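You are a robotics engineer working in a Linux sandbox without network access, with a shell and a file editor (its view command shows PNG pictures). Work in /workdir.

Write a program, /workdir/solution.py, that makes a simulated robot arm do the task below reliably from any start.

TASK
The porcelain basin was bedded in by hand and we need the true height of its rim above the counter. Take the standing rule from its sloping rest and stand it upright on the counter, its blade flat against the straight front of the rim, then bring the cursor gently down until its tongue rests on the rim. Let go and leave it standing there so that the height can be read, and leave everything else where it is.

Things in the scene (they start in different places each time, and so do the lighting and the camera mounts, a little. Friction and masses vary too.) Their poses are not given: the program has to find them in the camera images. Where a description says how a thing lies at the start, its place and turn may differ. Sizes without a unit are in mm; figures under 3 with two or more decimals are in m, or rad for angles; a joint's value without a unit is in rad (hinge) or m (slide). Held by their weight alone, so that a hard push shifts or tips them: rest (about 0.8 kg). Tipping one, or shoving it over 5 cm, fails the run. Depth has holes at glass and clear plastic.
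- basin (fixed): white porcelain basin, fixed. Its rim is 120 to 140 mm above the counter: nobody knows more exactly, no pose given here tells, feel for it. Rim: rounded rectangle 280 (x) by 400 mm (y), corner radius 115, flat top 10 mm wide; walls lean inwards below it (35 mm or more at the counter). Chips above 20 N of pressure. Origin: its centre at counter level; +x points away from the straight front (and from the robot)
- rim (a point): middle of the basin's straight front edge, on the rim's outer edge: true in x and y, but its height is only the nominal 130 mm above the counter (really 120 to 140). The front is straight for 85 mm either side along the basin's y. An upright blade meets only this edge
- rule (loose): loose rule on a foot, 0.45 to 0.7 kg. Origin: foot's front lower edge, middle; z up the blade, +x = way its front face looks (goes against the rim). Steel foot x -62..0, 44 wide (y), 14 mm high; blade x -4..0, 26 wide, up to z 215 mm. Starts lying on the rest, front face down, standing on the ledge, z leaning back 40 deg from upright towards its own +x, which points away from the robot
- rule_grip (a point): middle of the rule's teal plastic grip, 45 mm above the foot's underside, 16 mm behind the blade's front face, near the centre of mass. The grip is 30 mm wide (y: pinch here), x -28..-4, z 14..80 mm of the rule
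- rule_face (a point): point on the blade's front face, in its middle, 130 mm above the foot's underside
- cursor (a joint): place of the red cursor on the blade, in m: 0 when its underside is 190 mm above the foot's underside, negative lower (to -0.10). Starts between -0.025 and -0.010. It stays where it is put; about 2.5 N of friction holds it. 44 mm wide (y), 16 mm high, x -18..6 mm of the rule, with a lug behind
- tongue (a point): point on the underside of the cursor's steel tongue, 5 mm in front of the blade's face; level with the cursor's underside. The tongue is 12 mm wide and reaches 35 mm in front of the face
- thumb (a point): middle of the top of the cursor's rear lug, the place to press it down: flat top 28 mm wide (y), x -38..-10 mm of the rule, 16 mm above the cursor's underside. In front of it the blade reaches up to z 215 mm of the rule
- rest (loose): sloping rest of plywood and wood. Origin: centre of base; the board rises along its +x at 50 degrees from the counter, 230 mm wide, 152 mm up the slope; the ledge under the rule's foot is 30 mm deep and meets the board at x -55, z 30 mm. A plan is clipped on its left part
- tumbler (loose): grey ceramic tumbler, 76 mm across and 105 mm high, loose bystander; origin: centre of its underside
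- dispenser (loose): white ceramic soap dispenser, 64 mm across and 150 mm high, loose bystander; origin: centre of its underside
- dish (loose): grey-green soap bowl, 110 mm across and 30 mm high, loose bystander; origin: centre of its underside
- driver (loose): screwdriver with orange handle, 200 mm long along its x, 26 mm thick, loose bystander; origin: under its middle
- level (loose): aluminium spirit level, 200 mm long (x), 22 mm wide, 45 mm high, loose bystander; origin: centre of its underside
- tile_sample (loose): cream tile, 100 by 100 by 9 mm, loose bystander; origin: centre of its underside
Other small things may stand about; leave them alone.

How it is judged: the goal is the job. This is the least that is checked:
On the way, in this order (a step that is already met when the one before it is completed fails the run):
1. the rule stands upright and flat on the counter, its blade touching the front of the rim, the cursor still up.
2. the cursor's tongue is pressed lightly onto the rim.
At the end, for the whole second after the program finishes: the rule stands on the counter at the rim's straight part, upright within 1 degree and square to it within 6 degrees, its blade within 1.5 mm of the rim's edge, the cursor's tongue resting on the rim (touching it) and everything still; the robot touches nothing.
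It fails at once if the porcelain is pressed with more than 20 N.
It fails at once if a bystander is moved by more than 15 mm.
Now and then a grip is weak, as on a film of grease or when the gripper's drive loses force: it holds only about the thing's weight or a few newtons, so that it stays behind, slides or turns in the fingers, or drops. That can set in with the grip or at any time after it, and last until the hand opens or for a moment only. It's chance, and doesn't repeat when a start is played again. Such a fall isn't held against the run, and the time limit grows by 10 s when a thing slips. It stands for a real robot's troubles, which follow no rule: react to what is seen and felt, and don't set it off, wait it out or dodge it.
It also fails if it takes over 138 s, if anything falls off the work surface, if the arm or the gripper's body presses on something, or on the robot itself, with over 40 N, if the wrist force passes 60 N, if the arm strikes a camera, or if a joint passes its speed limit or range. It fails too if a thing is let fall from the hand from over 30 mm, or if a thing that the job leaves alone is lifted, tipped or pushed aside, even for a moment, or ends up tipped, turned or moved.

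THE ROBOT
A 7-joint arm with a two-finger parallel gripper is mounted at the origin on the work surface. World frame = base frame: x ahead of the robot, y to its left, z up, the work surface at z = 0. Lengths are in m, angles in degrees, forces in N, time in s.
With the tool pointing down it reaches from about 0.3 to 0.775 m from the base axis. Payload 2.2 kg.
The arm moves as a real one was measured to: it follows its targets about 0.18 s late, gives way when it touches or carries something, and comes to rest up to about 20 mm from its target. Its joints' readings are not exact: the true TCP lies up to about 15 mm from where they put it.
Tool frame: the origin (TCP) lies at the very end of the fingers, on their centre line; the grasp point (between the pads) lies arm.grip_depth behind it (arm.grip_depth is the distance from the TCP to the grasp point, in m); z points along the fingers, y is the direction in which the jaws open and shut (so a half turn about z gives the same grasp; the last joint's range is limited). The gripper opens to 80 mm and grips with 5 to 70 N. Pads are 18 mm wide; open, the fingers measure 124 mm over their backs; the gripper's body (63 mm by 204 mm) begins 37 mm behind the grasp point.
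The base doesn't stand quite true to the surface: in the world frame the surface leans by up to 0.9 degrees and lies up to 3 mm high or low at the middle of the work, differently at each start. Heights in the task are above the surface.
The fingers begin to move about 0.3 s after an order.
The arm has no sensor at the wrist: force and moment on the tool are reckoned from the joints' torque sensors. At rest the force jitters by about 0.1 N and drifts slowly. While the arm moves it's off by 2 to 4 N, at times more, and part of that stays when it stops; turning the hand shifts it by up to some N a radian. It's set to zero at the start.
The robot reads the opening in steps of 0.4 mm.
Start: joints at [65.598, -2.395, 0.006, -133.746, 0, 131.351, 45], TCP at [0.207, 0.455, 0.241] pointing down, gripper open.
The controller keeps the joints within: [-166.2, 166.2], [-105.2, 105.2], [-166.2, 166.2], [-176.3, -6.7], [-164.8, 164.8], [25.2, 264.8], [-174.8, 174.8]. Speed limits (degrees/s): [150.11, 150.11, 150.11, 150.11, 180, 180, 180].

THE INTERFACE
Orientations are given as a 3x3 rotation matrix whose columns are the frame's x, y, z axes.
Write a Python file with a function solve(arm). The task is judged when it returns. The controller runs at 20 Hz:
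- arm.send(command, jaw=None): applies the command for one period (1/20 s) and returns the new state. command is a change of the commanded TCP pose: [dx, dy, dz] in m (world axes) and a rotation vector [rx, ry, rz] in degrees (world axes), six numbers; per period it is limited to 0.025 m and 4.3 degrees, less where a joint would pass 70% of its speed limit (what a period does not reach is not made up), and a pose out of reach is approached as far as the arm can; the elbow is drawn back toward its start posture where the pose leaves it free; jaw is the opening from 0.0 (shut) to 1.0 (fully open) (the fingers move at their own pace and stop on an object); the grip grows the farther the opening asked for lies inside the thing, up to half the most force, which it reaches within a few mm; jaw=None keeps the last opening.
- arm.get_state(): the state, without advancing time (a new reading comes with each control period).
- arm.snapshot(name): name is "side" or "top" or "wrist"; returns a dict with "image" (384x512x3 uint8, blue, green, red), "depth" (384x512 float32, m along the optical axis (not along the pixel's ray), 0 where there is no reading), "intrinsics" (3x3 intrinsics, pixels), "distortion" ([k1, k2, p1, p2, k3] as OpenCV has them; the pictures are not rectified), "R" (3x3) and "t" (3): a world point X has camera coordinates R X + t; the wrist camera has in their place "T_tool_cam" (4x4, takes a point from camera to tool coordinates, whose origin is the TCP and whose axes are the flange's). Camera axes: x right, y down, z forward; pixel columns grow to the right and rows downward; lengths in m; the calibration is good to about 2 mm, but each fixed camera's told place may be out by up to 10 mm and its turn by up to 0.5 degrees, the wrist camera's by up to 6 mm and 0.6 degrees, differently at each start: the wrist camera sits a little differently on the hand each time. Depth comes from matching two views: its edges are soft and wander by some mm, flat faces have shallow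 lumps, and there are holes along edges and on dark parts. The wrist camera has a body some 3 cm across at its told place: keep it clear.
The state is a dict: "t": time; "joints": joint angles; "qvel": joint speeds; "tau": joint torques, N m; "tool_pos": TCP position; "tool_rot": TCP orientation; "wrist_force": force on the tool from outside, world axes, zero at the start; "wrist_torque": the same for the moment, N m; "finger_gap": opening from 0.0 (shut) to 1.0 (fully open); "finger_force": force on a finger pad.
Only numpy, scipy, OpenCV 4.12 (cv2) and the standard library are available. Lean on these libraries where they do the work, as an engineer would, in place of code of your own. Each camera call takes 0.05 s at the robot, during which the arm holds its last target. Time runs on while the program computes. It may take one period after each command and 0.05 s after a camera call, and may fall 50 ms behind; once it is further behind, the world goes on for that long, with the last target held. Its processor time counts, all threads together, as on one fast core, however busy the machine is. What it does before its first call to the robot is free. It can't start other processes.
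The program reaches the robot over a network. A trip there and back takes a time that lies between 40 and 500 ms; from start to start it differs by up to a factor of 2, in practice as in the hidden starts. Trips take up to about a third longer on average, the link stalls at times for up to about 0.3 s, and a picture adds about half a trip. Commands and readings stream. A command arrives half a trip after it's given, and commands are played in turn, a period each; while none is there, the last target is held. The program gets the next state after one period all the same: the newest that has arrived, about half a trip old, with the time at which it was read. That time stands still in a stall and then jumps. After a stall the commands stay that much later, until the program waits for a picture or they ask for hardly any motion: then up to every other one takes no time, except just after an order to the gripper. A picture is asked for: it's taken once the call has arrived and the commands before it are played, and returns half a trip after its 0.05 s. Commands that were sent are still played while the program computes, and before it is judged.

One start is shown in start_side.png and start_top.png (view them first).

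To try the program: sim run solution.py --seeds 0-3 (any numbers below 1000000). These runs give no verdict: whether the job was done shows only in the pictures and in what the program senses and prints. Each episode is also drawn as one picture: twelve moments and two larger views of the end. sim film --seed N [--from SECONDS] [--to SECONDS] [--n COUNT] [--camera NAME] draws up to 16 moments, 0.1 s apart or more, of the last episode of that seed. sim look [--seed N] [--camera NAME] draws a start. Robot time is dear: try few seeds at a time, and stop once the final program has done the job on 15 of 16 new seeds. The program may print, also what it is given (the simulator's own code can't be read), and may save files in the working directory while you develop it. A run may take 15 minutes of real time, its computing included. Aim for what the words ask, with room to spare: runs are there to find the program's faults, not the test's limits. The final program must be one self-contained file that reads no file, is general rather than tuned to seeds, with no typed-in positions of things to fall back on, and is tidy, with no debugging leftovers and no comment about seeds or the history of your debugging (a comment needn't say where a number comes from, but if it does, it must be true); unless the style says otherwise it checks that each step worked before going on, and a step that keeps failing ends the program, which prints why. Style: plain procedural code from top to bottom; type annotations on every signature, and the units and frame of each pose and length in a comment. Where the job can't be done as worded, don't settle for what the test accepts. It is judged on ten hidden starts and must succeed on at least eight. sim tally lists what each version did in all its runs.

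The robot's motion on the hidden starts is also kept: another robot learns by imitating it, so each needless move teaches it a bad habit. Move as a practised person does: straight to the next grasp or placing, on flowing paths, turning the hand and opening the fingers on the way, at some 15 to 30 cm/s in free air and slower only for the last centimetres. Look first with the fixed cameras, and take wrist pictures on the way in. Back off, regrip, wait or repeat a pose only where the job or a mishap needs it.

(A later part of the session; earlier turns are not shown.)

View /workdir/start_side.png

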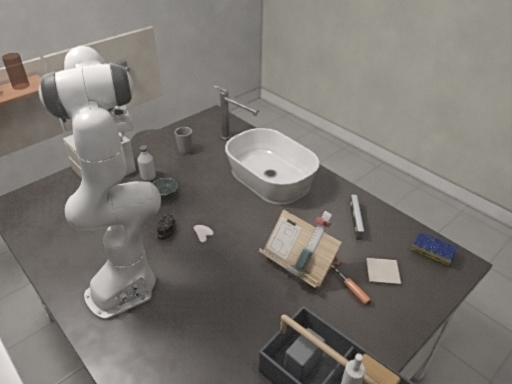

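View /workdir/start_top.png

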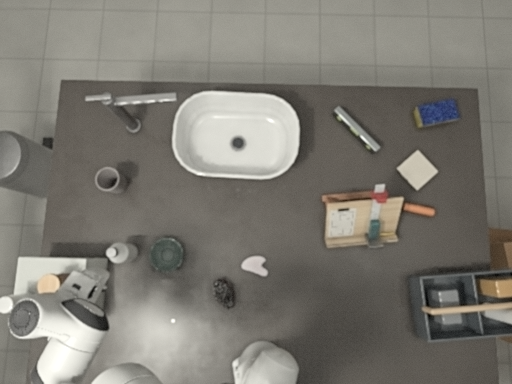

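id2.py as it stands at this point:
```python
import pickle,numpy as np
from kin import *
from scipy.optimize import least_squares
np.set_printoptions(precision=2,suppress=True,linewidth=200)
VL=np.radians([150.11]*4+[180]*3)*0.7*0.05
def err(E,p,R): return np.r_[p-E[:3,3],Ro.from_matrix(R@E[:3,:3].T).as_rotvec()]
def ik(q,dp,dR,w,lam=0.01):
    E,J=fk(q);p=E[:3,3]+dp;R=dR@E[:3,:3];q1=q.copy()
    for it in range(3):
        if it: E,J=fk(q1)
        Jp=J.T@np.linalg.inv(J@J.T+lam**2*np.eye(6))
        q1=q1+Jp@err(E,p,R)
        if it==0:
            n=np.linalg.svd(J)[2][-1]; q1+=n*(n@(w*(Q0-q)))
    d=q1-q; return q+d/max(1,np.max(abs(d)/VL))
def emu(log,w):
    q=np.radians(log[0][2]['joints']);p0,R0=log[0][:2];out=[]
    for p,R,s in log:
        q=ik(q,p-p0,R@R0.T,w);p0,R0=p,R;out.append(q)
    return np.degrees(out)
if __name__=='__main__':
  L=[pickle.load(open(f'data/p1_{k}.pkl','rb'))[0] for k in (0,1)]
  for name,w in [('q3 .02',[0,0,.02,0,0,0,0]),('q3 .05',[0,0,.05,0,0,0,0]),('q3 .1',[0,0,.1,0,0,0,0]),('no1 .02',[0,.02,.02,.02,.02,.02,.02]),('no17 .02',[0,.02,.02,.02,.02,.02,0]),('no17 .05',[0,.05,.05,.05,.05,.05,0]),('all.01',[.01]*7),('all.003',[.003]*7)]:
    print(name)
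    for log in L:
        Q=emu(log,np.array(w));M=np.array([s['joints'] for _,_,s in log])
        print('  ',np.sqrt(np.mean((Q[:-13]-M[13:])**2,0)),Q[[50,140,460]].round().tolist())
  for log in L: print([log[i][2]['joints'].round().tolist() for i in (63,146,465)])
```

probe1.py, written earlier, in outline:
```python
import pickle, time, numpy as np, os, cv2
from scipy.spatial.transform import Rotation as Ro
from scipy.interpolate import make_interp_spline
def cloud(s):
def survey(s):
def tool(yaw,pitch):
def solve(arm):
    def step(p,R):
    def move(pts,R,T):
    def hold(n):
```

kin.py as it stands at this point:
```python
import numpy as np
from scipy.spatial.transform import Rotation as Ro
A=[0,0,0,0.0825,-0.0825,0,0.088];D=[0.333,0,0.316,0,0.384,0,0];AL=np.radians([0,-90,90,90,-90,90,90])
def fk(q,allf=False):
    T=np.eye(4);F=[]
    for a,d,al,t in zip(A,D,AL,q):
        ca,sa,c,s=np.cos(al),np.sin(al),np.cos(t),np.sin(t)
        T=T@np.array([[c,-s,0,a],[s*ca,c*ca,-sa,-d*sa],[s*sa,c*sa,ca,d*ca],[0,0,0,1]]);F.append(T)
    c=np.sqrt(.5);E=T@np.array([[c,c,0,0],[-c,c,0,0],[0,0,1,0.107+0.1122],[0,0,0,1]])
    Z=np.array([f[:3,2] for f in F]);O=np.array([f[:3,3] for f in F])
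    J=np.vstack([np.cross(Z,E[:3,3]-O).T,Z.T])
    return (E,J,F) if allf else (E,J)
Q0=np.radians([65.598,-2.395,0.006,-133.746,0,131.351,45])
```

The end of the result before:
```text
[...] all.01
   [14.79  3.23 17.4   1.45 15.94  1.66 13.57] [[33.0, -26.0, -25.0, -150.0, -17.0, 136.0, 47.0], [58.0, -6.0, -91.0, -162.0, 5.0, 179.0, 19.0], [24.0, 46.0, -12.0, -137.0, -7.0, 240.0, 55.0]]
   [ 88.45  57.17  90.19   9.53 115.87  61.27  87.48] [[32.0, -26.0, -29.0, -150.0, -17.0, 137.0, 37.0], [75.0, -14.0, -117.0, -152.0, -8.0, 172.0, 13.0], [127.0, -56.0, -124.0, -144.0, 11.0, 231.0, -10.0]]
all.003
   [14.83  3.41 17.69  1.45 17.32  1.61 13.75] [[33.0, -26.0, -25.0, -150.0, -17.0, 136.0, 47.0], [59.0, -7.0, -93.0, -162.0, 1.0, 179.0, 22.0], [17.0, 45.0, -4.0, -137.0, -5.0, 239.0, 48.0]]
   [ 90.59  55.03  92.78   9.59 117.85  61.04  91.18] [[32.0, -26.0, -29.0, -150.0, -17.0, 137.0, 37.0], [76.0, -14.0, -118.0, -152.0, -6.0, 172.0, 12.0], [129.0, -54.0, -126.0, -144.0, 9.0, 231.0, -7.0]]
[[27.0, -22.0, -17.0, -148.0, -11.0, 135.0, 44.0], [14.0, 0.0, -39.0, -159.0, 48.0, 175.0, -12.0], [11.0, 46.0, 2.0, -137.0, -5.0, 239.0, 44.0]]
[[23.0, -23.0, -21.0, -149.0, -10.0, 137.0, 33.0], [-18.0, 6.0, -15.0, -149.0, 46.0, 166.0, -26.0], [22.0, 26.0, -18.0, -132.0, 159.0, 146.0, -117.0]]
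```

```bash
cd /workdir; cat > id3.py <<'E'
from id2 import *
L=[pickle.load(open(f'data/p1_{k}.pkl','rb'))[0] for k in (0,1)]
for name,w0 in [('no17',[0,1,1,1,1,1,0]),('35',[0,0,1,0,1,0,0]),('2345',[0,1,1,1,1,0,0])]:
  for k in (.025,.03,.035,.04):
    r=[]
    for log in L:
        Q=emu(log,np.array(w0)*k);M=np.array([s['joints'] for _,_,s in log])
        r.append(np.sqrt(np.mean((Q[:-13]-M[13:])**2,0)))
    print(name,k,*r)
log=L[0]
Q=emu(log,np.array([0,1,1,1,1,1,0])*.025);M=np.array([s['joints'] for _,_,s in log]);V=np.array([s['qvel'] for _,_,s in log])
for i in range(264,480,5):
    s=log[i][2];E,J=fk(np.radians(s['joints']))
    print(i,np.degrees(np.linalg.pinv(J)@err(E,*log[i-9][:2])),Q[i-9]-M[i],M[i]-M[i-4])
E
python3 id3.py
```

```text
no17 0.025 [2.5  2.26 2.69 1.51 1.89 1.6  2.01] [4.26 1.63 4.62 1.29 3.6  1.34 3.49]
no17 0.03 [3.82 2.23 4.05 1.49 2.49 1.6  2.31] [1.57 1.53 1.83 1.26 2.87 1.23 2.92]
no17 0.035 [5.08 2.18 5.36 1.44 3.18 1.57 2.72] [1.18 1.54 1.22 1.28 2.7  1.22 2.81]
no17 0.04 [6.16 2.14 6.46 1.42 3.78 1.56 3.13] [2.42 1.57 2.37 1.3  2.73 1.24 2.84]
35 0.025 [3.72 2.26 3.97 1.51 1.8  1.6  2.85] [5.74 1.87 6.33 1.45 4.58 1.49 4.46]
35 0.03 [4.27 2.26 4.51 1.53 2.1  1.62 2.65] [2.7  1.56 3.08 1.27 3.23 1.27 3.29]
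35 0.035 [5.   2.24 5.26 1.52 2.65 1.63 2.61] [1.44 1.52 1.71 1.26 2.88 1.23 3.02]
35 0.04 [5.74 2.22 6.03 1.52 3.17 1.64 2.7 ] [2.1  1.53 2.15 1.26 2.8  1.23 2.97]
2345 0.025 [3.21 2.27 3.43 1.52 1.82 1.61 2.33] [4.78 1.74 5.05 1.31 3.74 1.47 3.51]
2345 0.03 [4.13 2.27 4.37 1.53 2.34 1.62 2.34] [2.31 1.55 2.44 1.25 2.87 1.31 2.84]
2345 0.035 [5.09 2.22 5.39 1.49 2.98 1.61 2.54] [1.76 1.52 1.79 1.26 2.66 1.27 2.72]
2345 0.04 [5.96 2.19 6.31 1.47 3.54 1.61 2.79] [2.59 1.53 2.57 1.27 2.66 1.27 2.73]
264 [ 0.11  3.37 -0.18  3.17  0.77  1.71 -0.55] [ 2.06  3.45 -2.2   3.22  0.38  1.73  1.14] [-0.78  3.3   0.94  2.31  0.39  0.94 -0.6 ]
269 [ 0.18  1.18 -0.3   1.54  0.66  1.02 -0.55] [ 2.13  1.27 -2.31  1.54  0.27  1.12  1.12] [-0.66  1.48  0.71  1.18  0.2   0.4  -0.52]
274 [ 0.24  0.97 -0.33  1.24  0.69  0.9  -0.59] [ 3.29  1.08 -3.5   1.26  0.05  1.06  2.04] [-1.71  0.03  1.77  0.16  0.34  0.   -1.42]
279 [ 0.24  0.98 -0.33  1.24  0.68  0.9  -0.59] [ 2.65  1.05 -2.83  1.25  0.19  1.02  1.48] [ 0.   -0.    0.01 -0.    0.01  0.   -0.  ]
284 [ 0.22  1.02 -0.33  1.43  0.65  0.68 -0.57] [ 2.25  1.06 -2.43  1.43  0.24  0.79  1.17] [-0.18  0.    0.22  0.06  0.08  0.   -0.19]
289 [ 0.23  1.06 -0.33  1.51  0.66  0.46 -0.56] [ 2.12  1.08 -2.28  1.5   0.27  0.56  1.05] [-0.33  0.    0.34  0.13  0.07  0.   -0.28]
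294 [ 0.24  1.1  -0.33  1.61  0.65  0.25 -0.56] [ 1.97  1.11 -2.11  1.59  0.31  0.33  0.92] [-0.28  0.    0.3   0.13  0.07  0.   -0.24]
299 [ 0.24  1.11 -0.33  1.71  0.65  0.04 -0.55] [ 1.74  1.11 -1.87  1.69  0.35  0.11  0.72] [-0.16  0.03  0.17  0.11  0.04  0.   -0.13]
304 [ 0.24  1.09 -0.33  1.81  0.64 -0.17 -0.54] [ 1.5   1.08 -1.61  1.79  0.4  -0.11  0.52] [-0.13  0.05  0.15  0.11  0.04  0.   -0.12]
309 [ 0.25  1.02 -0.33  1.77  0.63 -0.39 -0.53] [ 1.41  1.   -1.52  1.74  0.41 -0.33  0.44] [-0.23  0.11  0.26  0.25  0.06  0.   -0.2 ]
314 [ 0.25  0.98 -0.33  1.83  0.63 -0.6  -0.52] [ 1.22  0.96 -1.32  1.8   0.45 -0.54  0.28] [-0.11  0.06  0.13  0.14  0.03  0.   -0.1 ]
319 [ 0.25  0.91 -0.34  1.77  0.62 -0.81 -0.52] [ 1.12  0.88 -1.21  1.74  0.47 -0.76  0.19] [-0.16  0.11  0.19  0.26  0.05 -0.   -0.15]
324 [ 0.25  0.83 -0.35  1.55  0.61 -0.71 -0.53] [ 0.96  0.8  -1.07  1.51  0.49 -0.67  0.05] [-0.1   0.06  0.12  0.18  0.03 -0.1  -0.09]
329 [ 0.25  0.81 -0.35  1.51  0.61 -0.71 -0.53] [ 0.82  0.78 -0.91  1.47  0.53 -0.67 -0.08] [-0.09  0.02  0.09  0.02  0.02 -0.   -0.08]
334 [ 0.25  0.75 -0.36  1.25  0.61 -0.51 -0.54] [ 0.67  0.71 -0.76  1.21  0.56 -0.48 -0.23] [-0.08  0.01  0.09 -0.    0.02 -0.   -0.07]
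339 [ 0.25  0.67 -0.36  1.    0.61 -0.31 -0.55] [ 0.53  0.63 -0.62  0.95  0.6  -0.29 -0.36] [-0.07  0.03  0.07  0.    0.01 -0.   -0.06]
344 [ 0.25  0.57 -0.37  0.75  0.63 -0.12 -0.56] [ 0.42  0.54 -0.49  0.69  0.64 -0.1  -0.48] [-0.07  0.03  0.06 -0.    0.   -0.   -0.06]
349 [ 0.26  0.49 -0.37  0.49  0.63  0.08 -0.57] [ 0.29  0.45 -0.35  0.44  0.68  0.09 -0.61] [-0.05  0.02  0.04 -0.    0.   -0.   -0.04]
354 [ 0.26  0.4  -0.37  0.24  0.64  0.28 -0.58] [ 0.19  0.37 -0.24  0.18  0.71  0.29 -0.71] [-0.06  0.03  0.05 -0.    0.   -0.   -0.05]
359 [ 0.26  0.31 -0.37 -0.01  0.65  0.47 -0.59] [ 0.08  0.28 -0.13 -0.07  0.74  0.48 -0.81] [-0.06  0.04  0.05  0.   -0.    0.   -0.04]
364 [ 0.27  0.22 -0.38 -0.26  0.65  0.67 -0.6 ] [-0.02  0.2  -0.03 -0.32  0.76  0.67 -0.91] [-0.04  0.03  0.03  0.    0.   -0.   -0.03]
369 [ 0.27  0.15 -0.38 -0.49  0.66  0.87 -0.61] [-0.11  0.12  0.07 -0.55  0.78  0.87 -0.99] [-0.04  0.02  0.03 -0.02 -0.   -0.   -0.03]
374 [ 0.27  0.15 -0.37 -0.35  0.67  0.87 -0.61] [-0.18  0.13  0.16 -0.42  0.81  0.87 -1.06] [-0.05 -0.    0.04 -0.11  0.   -0.   -0.04]
379 [ 0.28  0.15 -0.37 -0.33  0.68  0.87 -0.61] [-0.26  0.13  0.24 -0.4   0.84  0.86 -1.13] [-0.03 -0.    0.03 -0.01 -0.   -0.   -0.02]
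384 [ 0.28  0.42 -0.37 -0.18  0.69  0.98 -0.62] [-0.34  0.4   0.33 -0.24  0.86  0.97 -1.22] [-0.02  0.    0.02 -0.   -0.    0.   -0.02]
389 [ 0.29  0.63 -0.37 -0.02  0.69  1.1  -0.63] [-0.41  0.62  0.41 -0.08  0.89  1.08 -1.3 ] [-0.01  0.06  0.01  0.    0.   -0.   -0.02]
394 [ 0.29  0.74 -0.37  0.14  0.7   1.22 -0.63] [-0.48  0.72  0.48  0.08  0.91  1.2  -1.35] [-0.01  0.11  0.01  0.    0.   -0.   -0.02]
399 [ 0.28  0.77 -0.37  0.3   0.7   1.23 -0.62] [-0.54  0.76  0.54  0.24  0.92  1.21 -1.39] [-0.02  0.21  0.02  0.    0.01  0.1  -0.04]
404 [ 0.28  0.85 -0.36  0.46  0.7   1.22 -0.62] [-0.59  0.83  0.6   0.4   0.92  1.19 -1.44] [-0.01  0.16  0.01  0.    0.01  0.1  -0.03]
409 [ 0.28  0.94 -0.36  0.63  0.7   1.21 -0.61] [-0.65  0.92  0.66  0.56  0.93  1.18 -1.49] [-0.01  0.15  0.01  0.    0.01  0.1  -0.03]
414 [ 0.28  1.02 -0.35  0.79  0.7   1.2  -0.61] [-0.69  1.01  0.71  0.73  0.94  1.16 -1.53] [-0.01  0.16  0.01 -0.    0.01  0.1  -0.02]
419 [ 0.28  1.15 -0.35  0.95  0.71  1.21 -0.61] [-0.74  1.13  0.76  0.89  0.95  1.17 -1.57] [-0.01  0.12  0.01  0.    0.    0.08 -0.02]
424 [ 0.27  0.97 -0.35  0.95  0.7   1.09 -0.59] [-0.79  0.96  0.81  0.89  0.95  1.05 -1.6 ] [-0.01  0.16  0.01  0.    0.01  0.1  -0.02]
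429 [ 0.27  0.95 -0.35  0.95  0.7   1.08 -0.59] [-0.83  0.94  0.85  0.89  0.96  1.04 -1.63] [-0.01  0.01  0.01  0.    0.    0.   -0.01]
434 [ 0.27  0.67 -0.34  0.79  0.7   0.95 -0.58] [-0.86  0.67  0.89  0.72  0.97  0.91 -1.65] [-0.02 -0.    0.02  0.   -0.    0.02 -0.01]
439 [ 0.27  0.4  -0.35  0.63  0.69  0.8  -0.57] [-0.9   0.39  0.92  0.56  0.98  0.76 -1.67] [-0.01  0.    0.02 -0.    0.    0.03 -0.  ]
444 [ 0.27  0.12 -0.34  0.46  0.69  0.65 -0.57] [-0.93  0.12  0.95  0.4   0.98  0.62 -1.69] [-0.01  0.    0.01 -0.    0.    0.02 -0.  ]
449 [ 0.26 -0.16 -0.35  0.3   0.69  0.51 -0.56] [-0.95 -0.16  0.98  0.23  0.99  0.47 -1.7 ] [-0.01 -0.    0.01  0.    0.    0.03 -0.  ]
454 [ 0.26 -0.43 -0.35  0.14  0.68  0.35 -0.55] [-0.98 -0.43  1.    0.07  1.    0.32 -1.72] [-0.01 -0.    0.02 -0.    0.    0.04  0.  ]
459 [ 0.26 -0.71 -0.35 -0.03  0.68  0.21 -0.55] [-1.   -0.71  1.02 -0.09  1.    0.17 -1.73] [-0.01 -0.    0.01  0.   -0.    0.02  0.  ]
464 [ 0.26 -0.95 -0.35 -0.19  0.68  0.07 -0.54] [-1.02 -0.95  1.05 -0.25  1.01  0.03 -1.74] [-0.01 -0.03  0.01 -0.    0.    0.01 -0.  ]
469 [ 0.25 -1.06 -0.35 -0.35  0.67 -0.05 -0.53] [-1.04 -1.06  1.07 -0.41  1.01 -0.09 -1.74] [-0.   -0.12  0.01 -0.    0.    0.    0.  ]
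474 [ 0.25 -0.89 -0.35 -0.34  0.67 -0.05 -0.53] [-1.06 -0.89  1.08 -0.41  1.02 -0.09 -1.76] [-0.   -0.14  0.   -0.    0.    0.    0.  ]
479 [ 0.25 -0.86 -0.35 -0.34  0.67 -0.05 -0.53] [-1.08 -0.86  1.1  -0.41  1.02 -0.09 -1.77] [ 0.   -0.01 -0.   -0.   -0.    0.   -0.  ]
```

```bash
cd /workdir; cat > v4.py <<'E'
import pickle,numpy as np,cv2
from scipy.spatial.transform import Rotation as Ro
from scipy.optimize import least_squares
from probe1 import cloud,survey
np.set_printoptions(precision=2,suppress=True,linewidth=200)
def world(p):
    T=p['T_tool_cam'];s=p['state'];P=cloud(p)@T[:3,:3].T+T[:3,3];ok=p['depth']>0
    return (P@s['tool_rot'].T+s['tool_pos'])[ok],p['image'][ok]
def plot(Q,C,a,b,lo,hi,sc):
    W,H=int((hi[0]-lo[0])*sc),int((hi[1]-lo[1])*sc);im=np.full((H,W,3),(60,30,0),np.uint8)
    for g in range(-300,300,10):
        cv2.line(im,(int((g-lo[0])*sc),0),(int((g-lo[0])*sc),H),(90,90,90) if g else (0,200,0));cv2.line(im,(0,int((hi[1]-g)*sc)),(W,int((hi[1]-g)*sc)),(90,90,90) if g else (0,200,0))
    u=((Q[:,a]-lo[0])*sc).astype(int);v=((hi[1]-Q[:,b])*sc).astype(int);ok=(u>=0)&(u<W)&(v>=0)&(v<H)
    im[v[ok],u[ok]]=np.clip(C[ok].astype(int)*1.3+40,0,255);return im
B=np.array([[[-62,-22,0],[0,22,14]],[[-28,-15,14],[-4,15,80]],[[-4,-13,14],[0,13,215]],[[0,-150,0],[10,150,152]],[[-30,-150,-10],[0,150,0]]],float)
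def sdf(Q):
    d=abs(Q[:,None]-B.mean(1))-(B[:,1]-B[:,0])/2
    return (np.linalg.norm(np.maximum(d,0),axis=2)+np.minimum(d.max(2),0)).min(1)
if __name__=='__main__':
  ims=[];im2=[]
  for k in (0,1):
    log,pics=pickle.load(open(f'data/p1_{k}.pkl','rb'));g,yaw,b,by=survey(pics[0])
    for p in pics[2:4]:
        W,C=world(p);R=Ro.from_euler('ZY',[yaw,np.radians(40)]).as_matrix();o=g-R@[-.028,0,.055]
        Q=(W-o)@R*1000
        m=(abs(Q[:,1])<60)&(Q[:,0]>-80)&(Q[:,0]<20)&(Q[:,2]>-5)&(Q[:,2]<140)&(p['depth'][p['depth']>0]>0.115)
        S=Q[m][::10];tf=lambda x,S:(S-x[:3])@Ro.from_rotvec(x[3:],degrees=True).as_matrix()
        x=np.zeros(6)
        for fs in (5,1): x=least_squares(lambda x:sdf(tf(x,S)),x,loss='cauchy',f_scale=fs).x
        print(x);Q=tf(x,Q);m=abs(Q[:,1])<10;m2=(Q[:,0]<-2)&(Q[:,0]>-70)
        ims.append(np.hstack([plot(Q[m],C[m],0,2,(-70,-15),(10,150),5),plot(Q[m2],C[m2],1,2,(-30,-15),(30,150),5)]))
    for p in pics[4:6]:
        W,C=world(p);R=Ro.from_euler('Z',by).as_matrix();Q=((W-np.r_[b,0])@R+[.14,0,0])*1000;m=abs(Q[:,1])<12
        im2.append(plot(Q[m],C[m],0,2,(-20,-15),(60,150),6))
  cv2.imwrite('pics/a.png',np.hstack(ims[:3]));cv2.imwrite('pics/b.png',np.hstack(im2))
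E
python3 v4.py
```

View /workdir/pics/a.png

View /workdir/pics/b.png

```text
100 45 [ 0.45 -0.25  0.18] [ 0.38 -0.23  0.1 ] -13.5 [ 0.03  0.73  0.19 16.93  0.29  0.41]
[ -1.6  -13.7    3.68  -1.2   -0.46   0.65]
[ -3.68 -17.23   1.03  -1.45   0.09   0.23]
113 53 [ 0.48 -0.3   0.19] [ 0.39 -0.29  0.1 ] -5.2 [ 0.02  0.75  0.11 14.86  0.29  0.41]
[ -8.65 -13.18  -8.45  -0.66  -0.47   0.2 ]
[ -9.69 -12.87   4.43  -0.86  -0.34   0.16]
```

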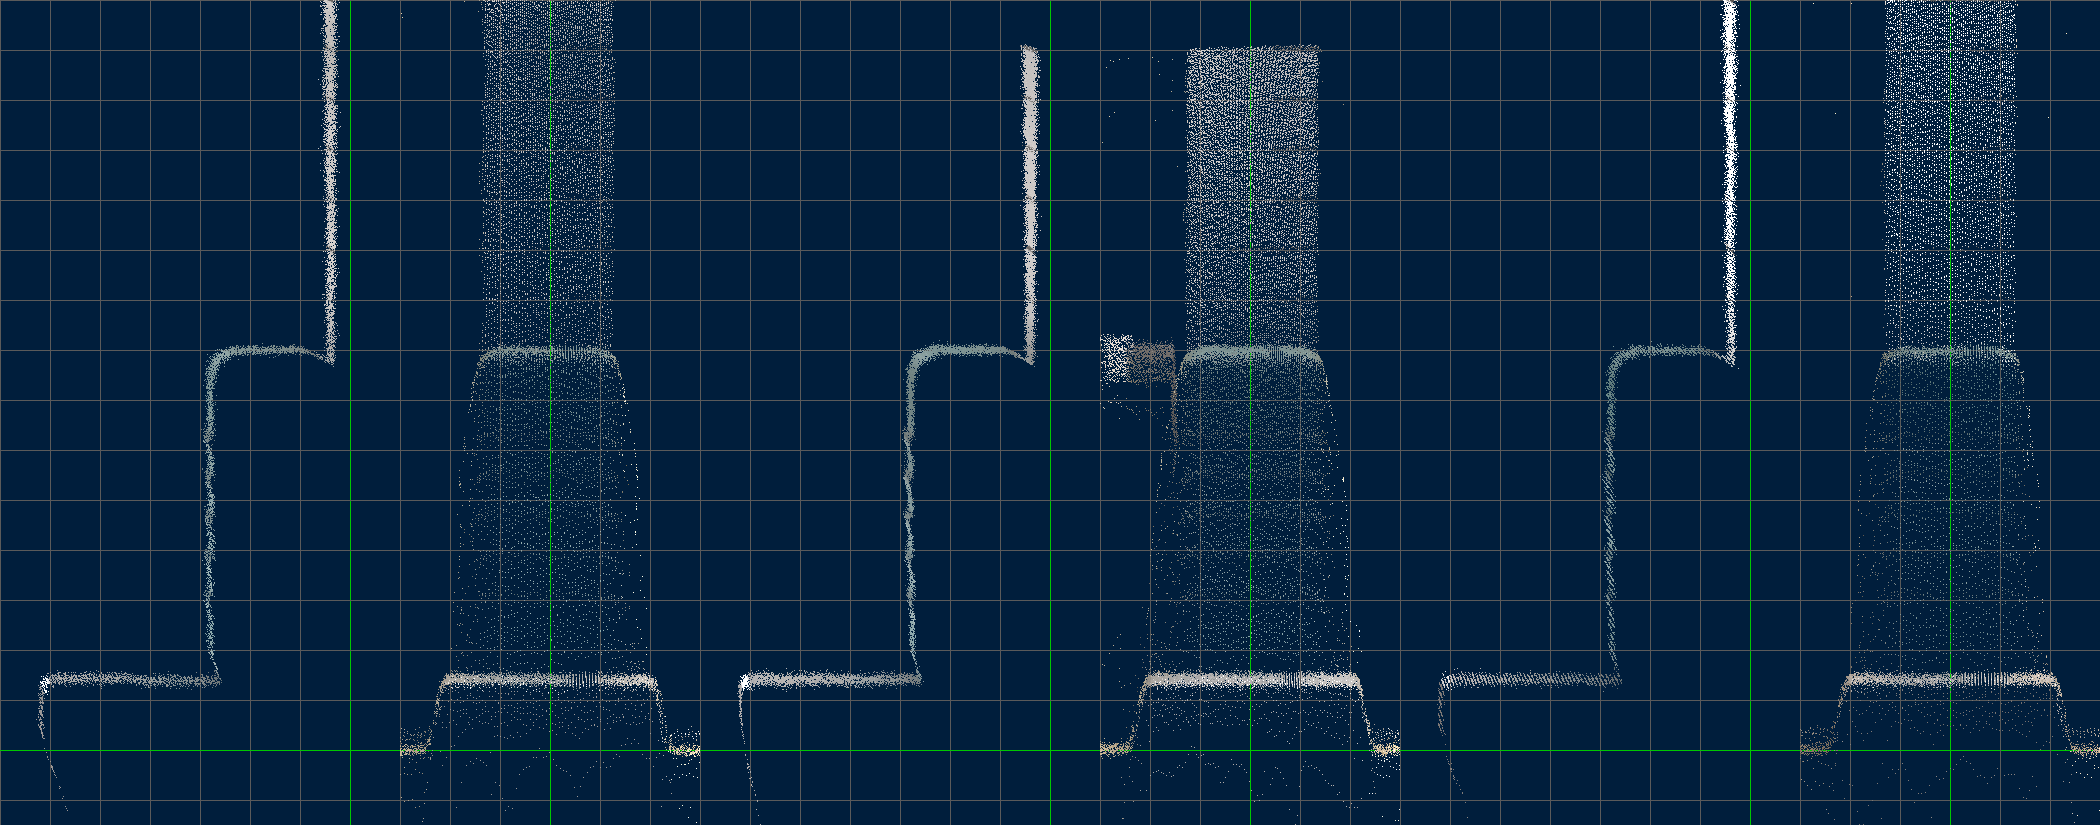

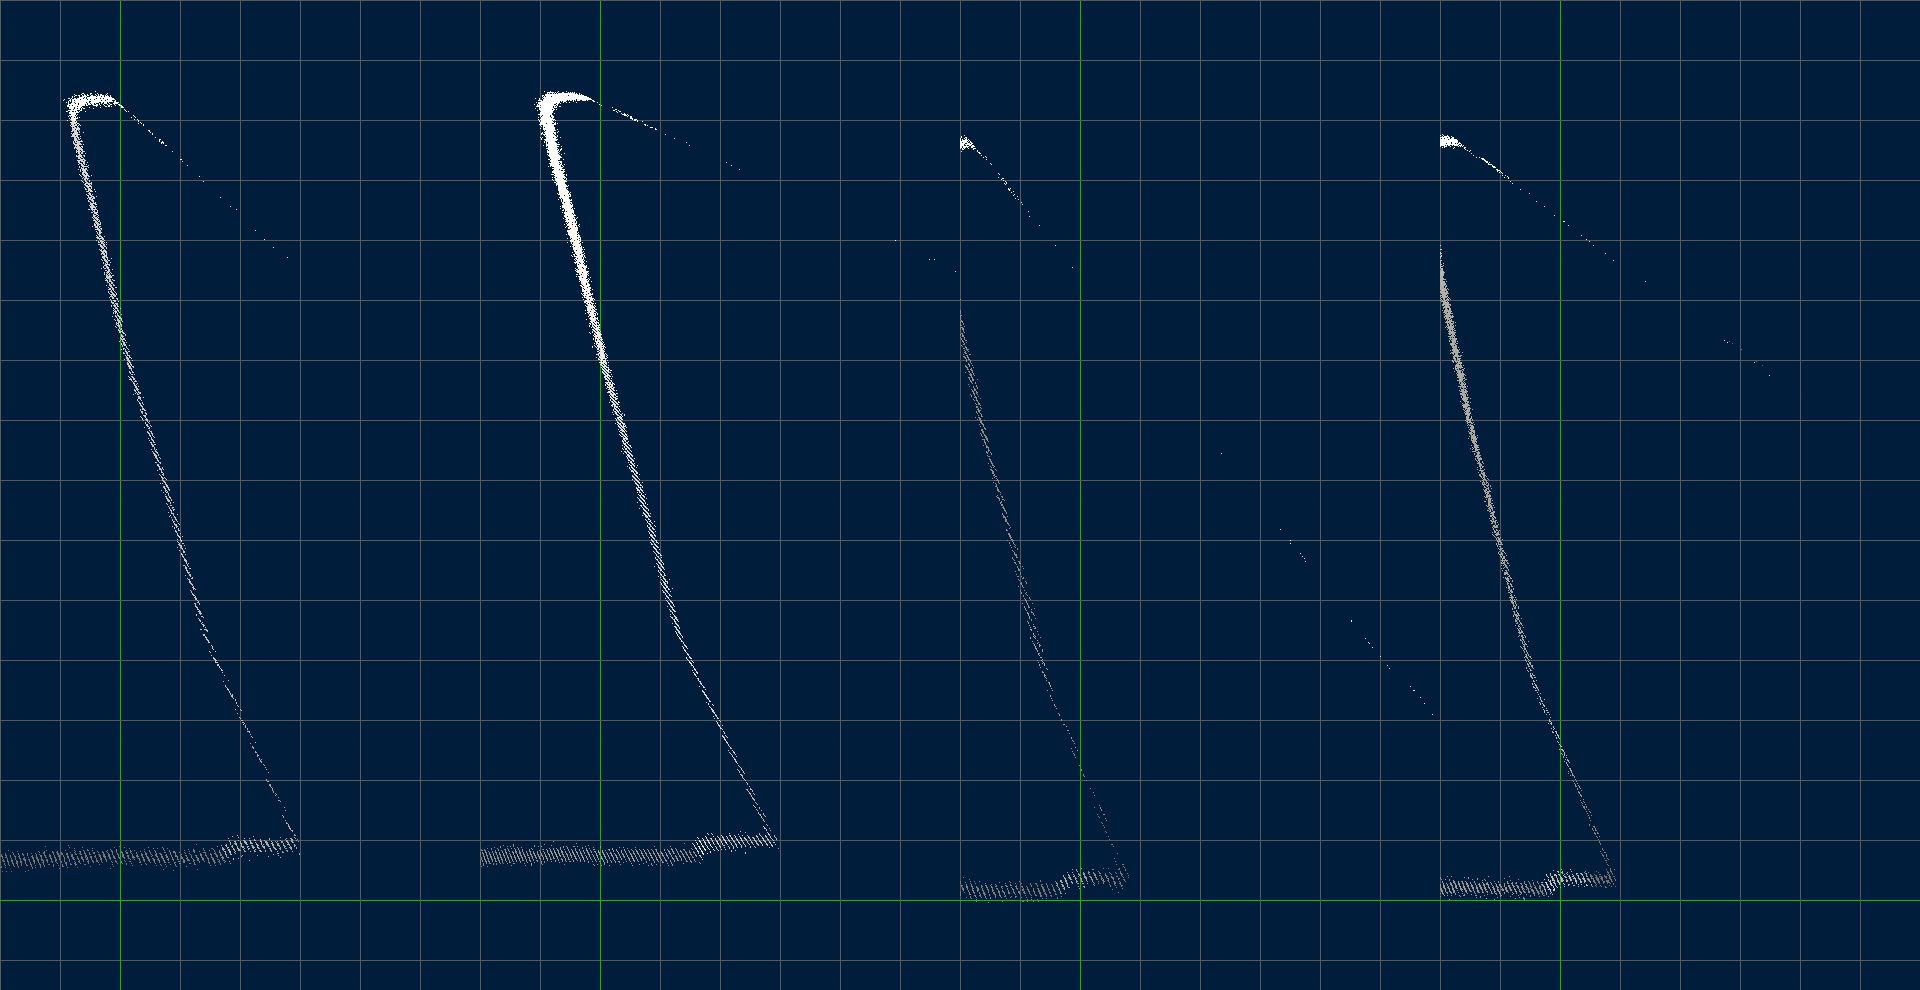

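```bash
cd /workdir; cat > plan.py <<'E'
import numpy as np,sys,itertools
from kin import *
from scipy.interpolate import BSpline
from multiprocessing import Pool
np.set_printoptions(precision=2,suppress=True,linewidth=200)
VL=np.radians([150.11]*4+[180]*3)*0.7*0.05
def tool(yaw,pitch):
    p=np.radians(pitch)
    return Ro.from_euler('z',yaw).as_matrix()@np.array([[np.sin(p),0,np.cos(p)],[0,-1,0],[np.cos(p),0,-np.sin(p)]])
def err(E,p,R):
    M=R@E[:3,:3].T; return np.r_[p-E[:3,3],(M[2,1]-M[1,2])/2,(M[0,2]-M[2,0])/2,(M[1,0]-M[0,1])/2]
def ik(q,p,R,k):
    w=np.array([0,1,1,1,1,1,0])*k;q1=q.copy()
    for it in range(2):
        E,J=fk(q1);q1=q1+J.T@np.linalg.solve(J@J.T+1e-4*np.eye(6),err(E,p,R))
        if it==0: n=np.linalg.svd(J)[2][-1]; q1+=n*(n@(w*(Q0-q)))
    return q1
def path(W,v=0.27,ramp=0.7):
    R0=W[0][1];C=np.array([np.r_[p,Ro.from_matrix(R@R0.T).as_rotvec()] for p,R in W]);k=min(3,len(W)-1)
    X=BSpline(np.r_[[0]*k,np.linspace(0,1,len(W)-k+1),[1]*k],C,k)(np.linspace(0,1,200))
    d=np.diff(X,axis=0);s=np.r_[0,np.cumsum(np.hypot(np.linalg.norm(d[:,:3],axis=1),0.3*np.linalg.norm(d[:,3:],axis=1)))]
    n=int((s[-1]/v+ramp)*20);t=(np.arange(n)+.5)/20;vel=np.sin(np.clip(np.minimum(t,n/20-t)/ramp,0,1)*np.pi/2)**2
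    u=np.cumsum(vel)/vel.sum()*s[-1];Y=np.array([np.interp(u,s,X[:,j]) for j in range(6)]).T
    return [(y[:3],Ro.from_rotvec(y[3:]).as_matrix()@R0) for y in Y]
def run(q,P,k):
    out=[q]
    for p,R in P: out.append(ik(out[-1],p,R,k))
    return np.array(out)
up=np.array([0,0,1.]);TH=34
def pol(a,r,z): return np.array([r*np.cos(a),r*np.sin(a),z])
def scenes(n):
    rng=np.random.default_rng(1)
    for _ in range(n):
        g=np.array([rng.uniform(.36,.44),rng.uniform(-.39,-.2),0.068]);yaw=np.radians(rng.uniform(-35,5))
        b=np.array([rng.uniform(.67,.77),rng.uniform(.02,.2),0]);by=np.radians(rng.uniform(-8,20));k=rng.uniform(.025,.035)
        R=tool(yaw,TH+40);pre=g-.07*R[:,2]
        E,_=fk(Q0);Qa=run(Q0,path([(E[:3,3],E[:3,:3]),(np.array([.42,.25,.3]),tool(.5,85)),(pre-.12*R[:,2]+[0.05,0.1,0],R),(pre,R)])+[(pre,R)]*8+path([(pre,R),(g,R)],.1,.5)+[(g,R)]*30,k)
        yield g,yaw,b,by,k,Qa
def carry(sc,par):
    g,yaw,b,by,k,Qa=sc;r,z,p2,p3,f2,f3=par
    R=tool(yaw,TH+40);f=np.array([np.cos(by),np.sin(by),0]);end=b-(.14+.06)*f+.08*up;R2=tool(by,TH)
    a0=np.arctan2(g[1],g[0]);a1=np.arctan2(end[1],end[0]);aa=a0+(a1-a0)*f2;ab=a0+(a1-a0)*f3
    return path([(g,R),(g+.08*up,R),(pol(aa,r,z),tool(aa,p2)),(pol(ab,r,z),tool(ab,p3)),(end+.07*up-.02*f,R2),(end,R2)])
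def ev(par):
    o=[]
    for sc in S:
        P=carry(sc,par);Q=run(sc[5][-1],P,sc[4]);d=abs(np.diff(Q,axis=0))
        o.append([np.degrees(d[:,[0,2,4,6]].sum()),(d/VL).max(),np.degrees(abs(Q[:,4]).max()),np.degrees(Q[:,3].min()),len(P)/20])
    o=np.array(o);return par,o.mean(0),o.max(0),o[:,3].min()
if __name__=='__main__':
  S=list(scenes(12))
  for sc in S: d=abs(np.diff(sc[5],axis=0));print(sc[0],np.degrees([sc[1],sc[3]]),np.degrees(sc[5][-1]).round(),(d/VL).max().round(2),np.degrees(d[:,[0,2,4,6]].sum(0)).round())
  pars=list(itertools.product((.42,.47,.52),(.17,.22,.27),(74,62),(60,48,36),(.1,.3),(.6,.9)))
  with Pool(4) as p: res=p.map(ev,pars)
  res.sort(key=lambda r:r[1][0]+.5*r[2][0])
  for r in res[:25]: print(*r)
E
OMP_NUM_THREADS=1 timeout 1500 python3 plan.py
```

```text
[ 0.4  -0.21  0.07] [-29.23   3.85] [ -25.   15.   -1. -155.    5.  186.   43.] 0.42 [91. 46. 56. 58.]
[ 0.39 -0.29  0.07] [-33.9    1.23] [ -36.   17.    2. -149.   13.  183.   32.] 0.56 [102.  55.  74.  70.]
[ 0.38 -0.3   0.07] [-29.64  -0.66] [ -41.   18.    7. -147.   26.  181.   13.] 0.77 [112.  71.  95.  87.]
[ 0.38 -0.3   0.07] [4.23 7.15] [ -25.   17.   -9. -142.   58.  166.  -48.] 1.18 [123. 114. 108. 113.]
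[ 0.37 -0.21  0.07] [-14.36  13.75] [  -6.   14.  -11. -150.   82.  177.  -39.] 1.8 [122.  84. 125. 112.]
[ 0.43 -0.38  0.07] [-13.86   9.96] [ -44.   26.    4. -129.   28.  169.   -9.] 0.61 [109.  78.  86.  84.]
[ 0.41 -0.34  0.07] [-1.4  13.08] [ -33.   22.   -4. -135.   47.  166.  -36.] 0.99 [111.  99. 101. 103.]
[ 0.43 -0.26  0.07] [-3.52 -2.64] [ -23.   19.   -3. -141.   54.  171.  -30.] 1.01 [103.  92. 102.  98.]
[ 0.43 -0.23  0.07] [ 0.06 -7.8 ] [ -23.   17.    1. -144.   55.  173.  -31.] 0.92 [103.  91. 100.  98.]
[ 0.42 -0.23  0.07] [-23.72  14.54] [ -32.   17.    6. -150.   19.  183.   23.] 0.6 [100.  62.  84.  78.]
[ 0.37 -0.3   0.07] [ 0.79 -7.31] [ -28.   17.   -6. -144.   59.  168.  -46.] 1.06 [126. 111. 108. 112.]
[ 0.43 -0.23  0.07] [ 0.42 13.52] [ -21.   18.   -2. -142.   55.  172.  -32.] 0.97 [100.  91. 100.  98.]
(0.42, 0.27, 74, 36, 0.3, 0.6) [ 226.15    0.87   42.58 -173.93    3.2 ] [ 305.2     2.13   81.64 -172.74    3.45] -175.1069050226271
(0.42, 0.27, 74, 36, 0.1, 0.6) [ 229.09    0.82   42.58 -174.75    3.3 ] [ 304.74    2.17   81.64 -173.39    3.6 ] -175.67852243820036
(0.42, 0.27, 62, 36, 0.1, 0.6) [ 228.64    0.78   43.21 -175.47    3.27] [ 317.94    1.94   81.64 -174.32    3.55] -176.39684598963683
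(0.42, 0.22, 74, 48, 0.1, 0.6) [ 232.06    0.87   42.52 -172.49    3.08] [ 317.39    2.21   81.64 -171.15    3.4 ] -173.40904256739321
(0.42, 0.22, 74, 48, 0.3, 0.6) [ 231.12    0.93   42.52 -171.67    2.99] [ 319.72    2.14   81.64 -170.49    3.25] -172.8508110041513
(0.47, 0.27, 74, 36, 0.3, 0.6) [ 234.66    0.93   42.4  -167.01    3.18] [ 319.46    2.     81.64 -165.43    3.4 ] -168.56456181658547
(0.42, 0.27, 62, 36, 0.3, 0.6) [ 232.15    0.9    43.4  -174.53    3.16] [ 325.94    1.87   81.64 -173.27    3.4 ] -175.7830953628153
(0.47, 0.27, 74, 36, 0.1, 0.6) [ 237.99    0.85   42.34 -167.79    3.27] [ 319.16    2.02   81.64 -165.97    3.55] -169.02391834113288
(0.42, 0.22, 74, 36, 0.1, 0.6) [ 241.26    0.9    42.41 -174.69    3.12] [ 314.13    2.18   81.64 -173.53    3.45] -175.48974841065495
(0.42, 0.22, 74, 36, 0.3, 0.6) [ 241.46    1.     42.57 -173.83    3.03] [ 318.77    2.12   81.64 -173.      3.3 ] -174.60747042699677
(0.47, 0.27, 62, 36, 0.1, 0.6) [ 239.13    0.85   43.03 -168.32    3.25] [ 325.11    1.79   81.64 -166.93    3.55] -169.3631771320693
(0.42, 0.27, 62, 36, 0.1, 0.9) [ 238.28    0.83   43.22 -176.57    3.31] [ 338.02    1.94   81.64 -174.79    3.6 ] -177.63520526055845
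(0.42, 0.27, 74, 36, 0.1, 0.9) [ 241.97    0.87   42.27 -175.57    3.33] [ 334.67    2.17   81.64 -173.88    3.6 ] -176.79130204181266
(0.42, 0.27, 74, 36, 0.3, 0.9) [ 244.1     0.93   42.25 -174.29    3.25] [ 340.76    2.12   81.64 -173.3     3.45] -175.37576995108307
(0.42, 0.22, 74, 48, 0.1, 0.9) [ 243.9     0.9    42.27 -173.36    3.12] [ 344.5     2.2    81.64 -171.63    3.4 ] -174.612289446826
(0.42, 0.27, 62, 48, 0.1, 0.6) [ 239.74    0.83   42.91 -172.93    3.24] [ 364.74    1.98   81.64 -171.56    3.55] -174.16367112018526
(0.47, 0.27, 62, 36, 0.3, 0.6) [ 245.65    1.04   43.28 -167.47    3.15] [ 356.92    1.73   81.64 -166.25    3.4 ] -168.83996400575944
(0.42, 0.27, 62, 36, 0.3, 0.9) [ 246.42    0.91   43.32 -175.14    3.22] [ 357.51    1.84   81.64 -174.08    3.45] -176.24104371657566
(0.42, 0.27, 62, 48, 0.3, 0.6) [ 237.82    0.92   43.06 -172.03    3.12] [ 375.21    1.9    81.64 -170.52    3.35] -173.63190181589184
(0.42, 0.22, 62, 48, 0.1, 0.6) [ 242.65    0.89   44.23 -173.2     3.06] [ 366.84    1.84   81.64 -172.06    3.4 ] -174.2129568251718
(0.42, 0.22, 74, 48, 0.3, 0.9) [ 249.08    0.96   42.27 -172.04    3.04] [ 361.5     2.13   81.64 -171.05    3.25] -173.08555727566886
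(0.47, 0.27, 62, 36, 0.1, 0.9) [ 251.74    0.83   43.14 -169.3     3.28] [ 362.31    1.79   81.64 -167.56    3.55] -170.35849518165261
(0.42, 0.27, 74, 48, 0.3, 0.6) [ 255.15    0.95   42.79 -171.44    3.16] [ 361.1     2.15   81.64 -169.91    3.4 ] -173.05687348104055
(0.47, 0.27, 62, 48, 0.1, 0.6) [ 245.1     0.85   42.71 -166.27    3.21] [ 382.45    1.82   81.64 -164.44    3.5 ] -168.0331972610464
(0.42, 0.27, 62, 48, 0.1, 0.9) [ 245.2     0.94   42.82 -173.86    3.29] [ 384.76    1.96   81.64 -171.96    3.55] -175.04909014068573
```

```bash
cd /workdir; for s in $(seq 100 123); do sim look --seed $s --camera top >/dev/null; done; cat > v5.py <<'E'
import pickle,cv2,numpy as np
s=pickle.load(open('data/p0_1.pkl','rb'))['top']
def at(uv,z):
    r=s['R'].T@np.linalg.solve(s['intrinsics'],np.r_[uv,1]);c=-s['R'].T@s['t'];return c+r*(z-c[2])/r[2]
ims=[]
for k in range(100,124):
    im=cv2.imread(f'pics/look_{k}.png');ims.append(im[60:330,130:470]);h,sa,v=cv2.cvtColor(im,cv2.COLOR_BGR2HSV).astype(int).transpose(2,0,1)
    roi=np.zeros(h.shape,bool);roi[170:270,300:430]=1
    r=at(np.median(np.argwhere(roi&((h<5)|(h>170))&(sa>90)),0)[::-1],.187);g=at(np.median(np.argwhere(roi&(h>70)&(h<105)&(sa>40)),0)[::-1],.097)
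    yaw=np.degrees(np.arctan2(*(r-g)[1::-1]));az=np.degrees(np.arctan2(g[1],g[0]));print(k,g.round(2),round(yaw),round(az),round(yaw-az))
cv2.imwrite('pics/a.png',np.vstack([np.hstack(ims[i:i+6]) for i in range(0,24,6)]))
E
python3 v5.py; rm pics/look_1??.png
```

View /workdir/pics/a.png

```text
[ WARN:0@0.036] global loadsave.cpp:275 findDecoder imread_('pics/look_100.png'): can't open/read file: check file path/integrity
Traceback (most recent call last):
  File "/workdir/v5.py", line 7, in <module>
    im=cv2.imread(f'pics/look_{k}.png');ims.append(im[60:330,130:470]);h,sa,v=cv2.cvtColor(im,cv2.COLOR_BGR2HSV).astype(int).transpose(2,0,1)
                                                   ~~^^^^^^^^^^^^^^^^
TypeError: 'NoneType' object is not subscriptable
rm: cannot remove 'pics/look_1??.png': No such file or directory
```

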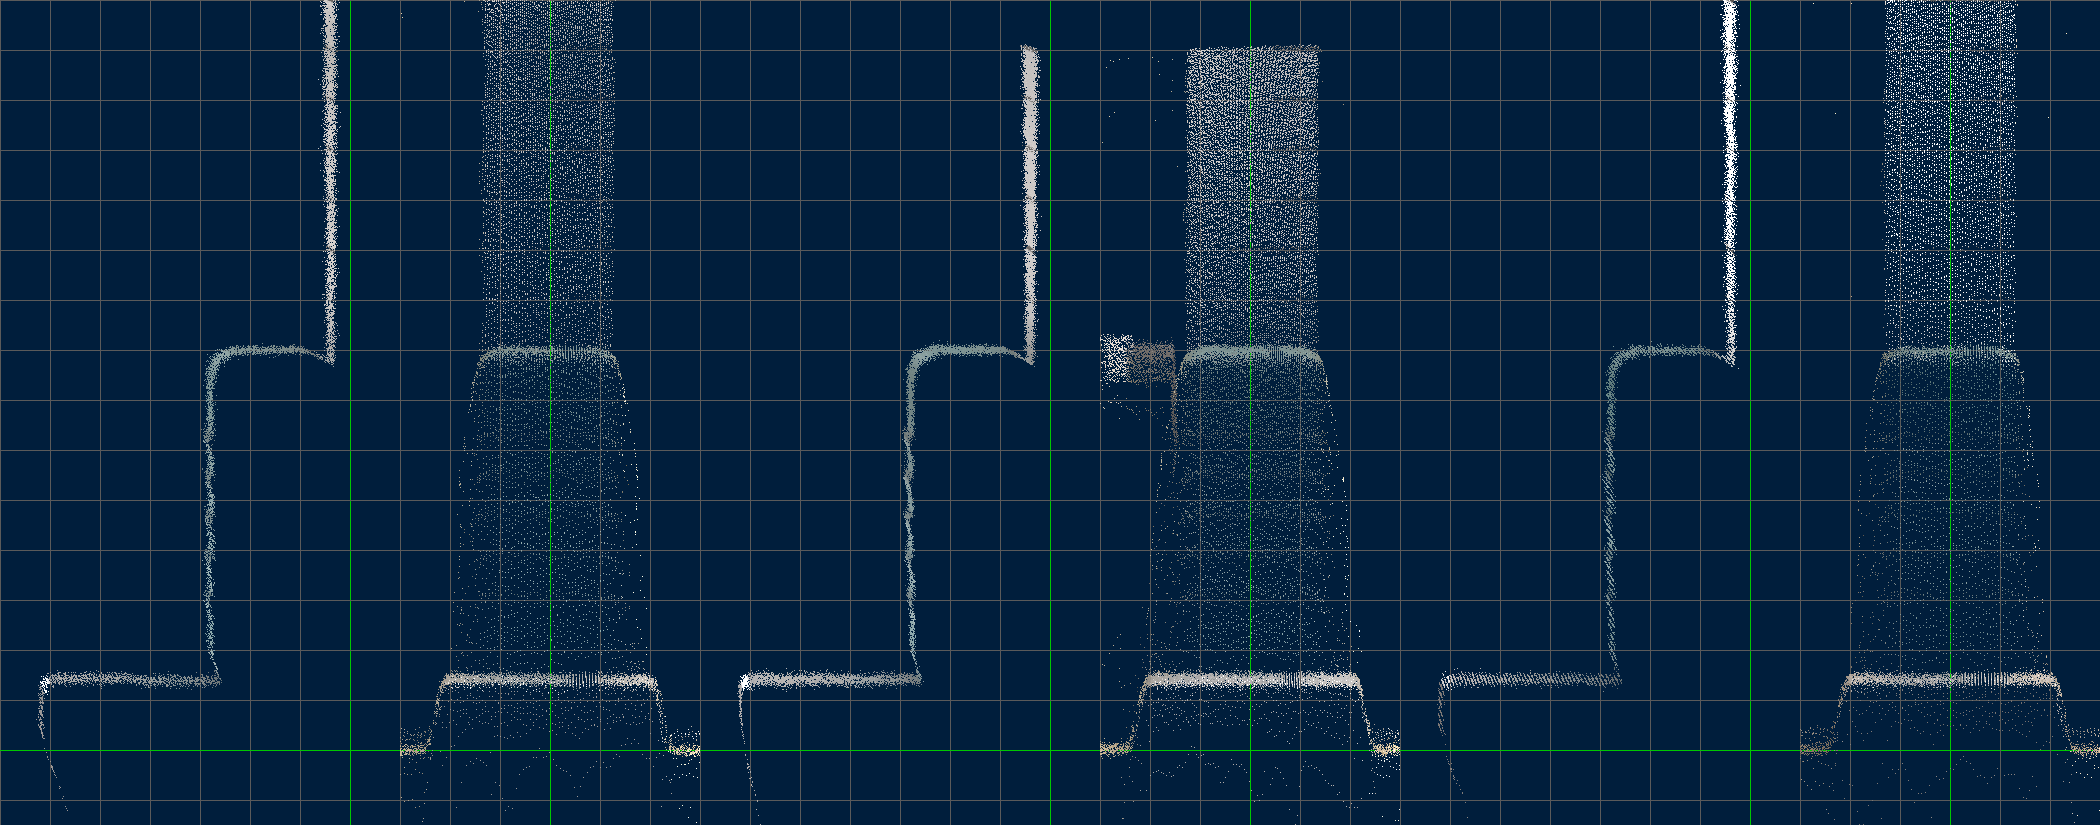

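```bash
cd /workdir; ls pics | tr '\n' ' '; sed -i "s/^for k in range(100,124):/import glob\nfor k in sorted(int(f[10:-4]) for f in glob.glob('pics\/look_*.png'))[3:27]:/" v5.py; python3 v5.py
```

View /workdir/pics/a.png

```text
a.png b.png film_8_0.png film_8_1.png look_1.png look_10.png look_11.png look_12.png look_13.png look_14.png look_15.png look_16.png look_17.png look_18.png look_19.png look_2.png look_20.png look_21.png look_22.png look_23.png look_24.png look_25.png look_26.png look_27.png look_3.png look_4.png look_5.png look_6.png look_7.png look_8.png look_9.png 
numpy/_core/fromnumeric.py:3860: RuntimeWarning: Mean of empty slice.
  return _methods._mean(a, axis=axis, dtype=dtype,
numpy/_core/_methods.py:136: RuntimeWarning: invalid value encountered in divide
  ret = um.true_divide(
Traceback (most recent call last):
  File "/workdir/v5.py", line 11, in <module>
    yaw=np.degrees(np.arctan2(*(r-g)[1::-1]));az=np.degrees(np.arctan2(g[1],g[0]));print(k,g.round(2),round(yaw),round(az),round(yaw-az))
                                                                                                      ~~~~~^^^^^
ValueError: cannot convert float NaN to integer
```

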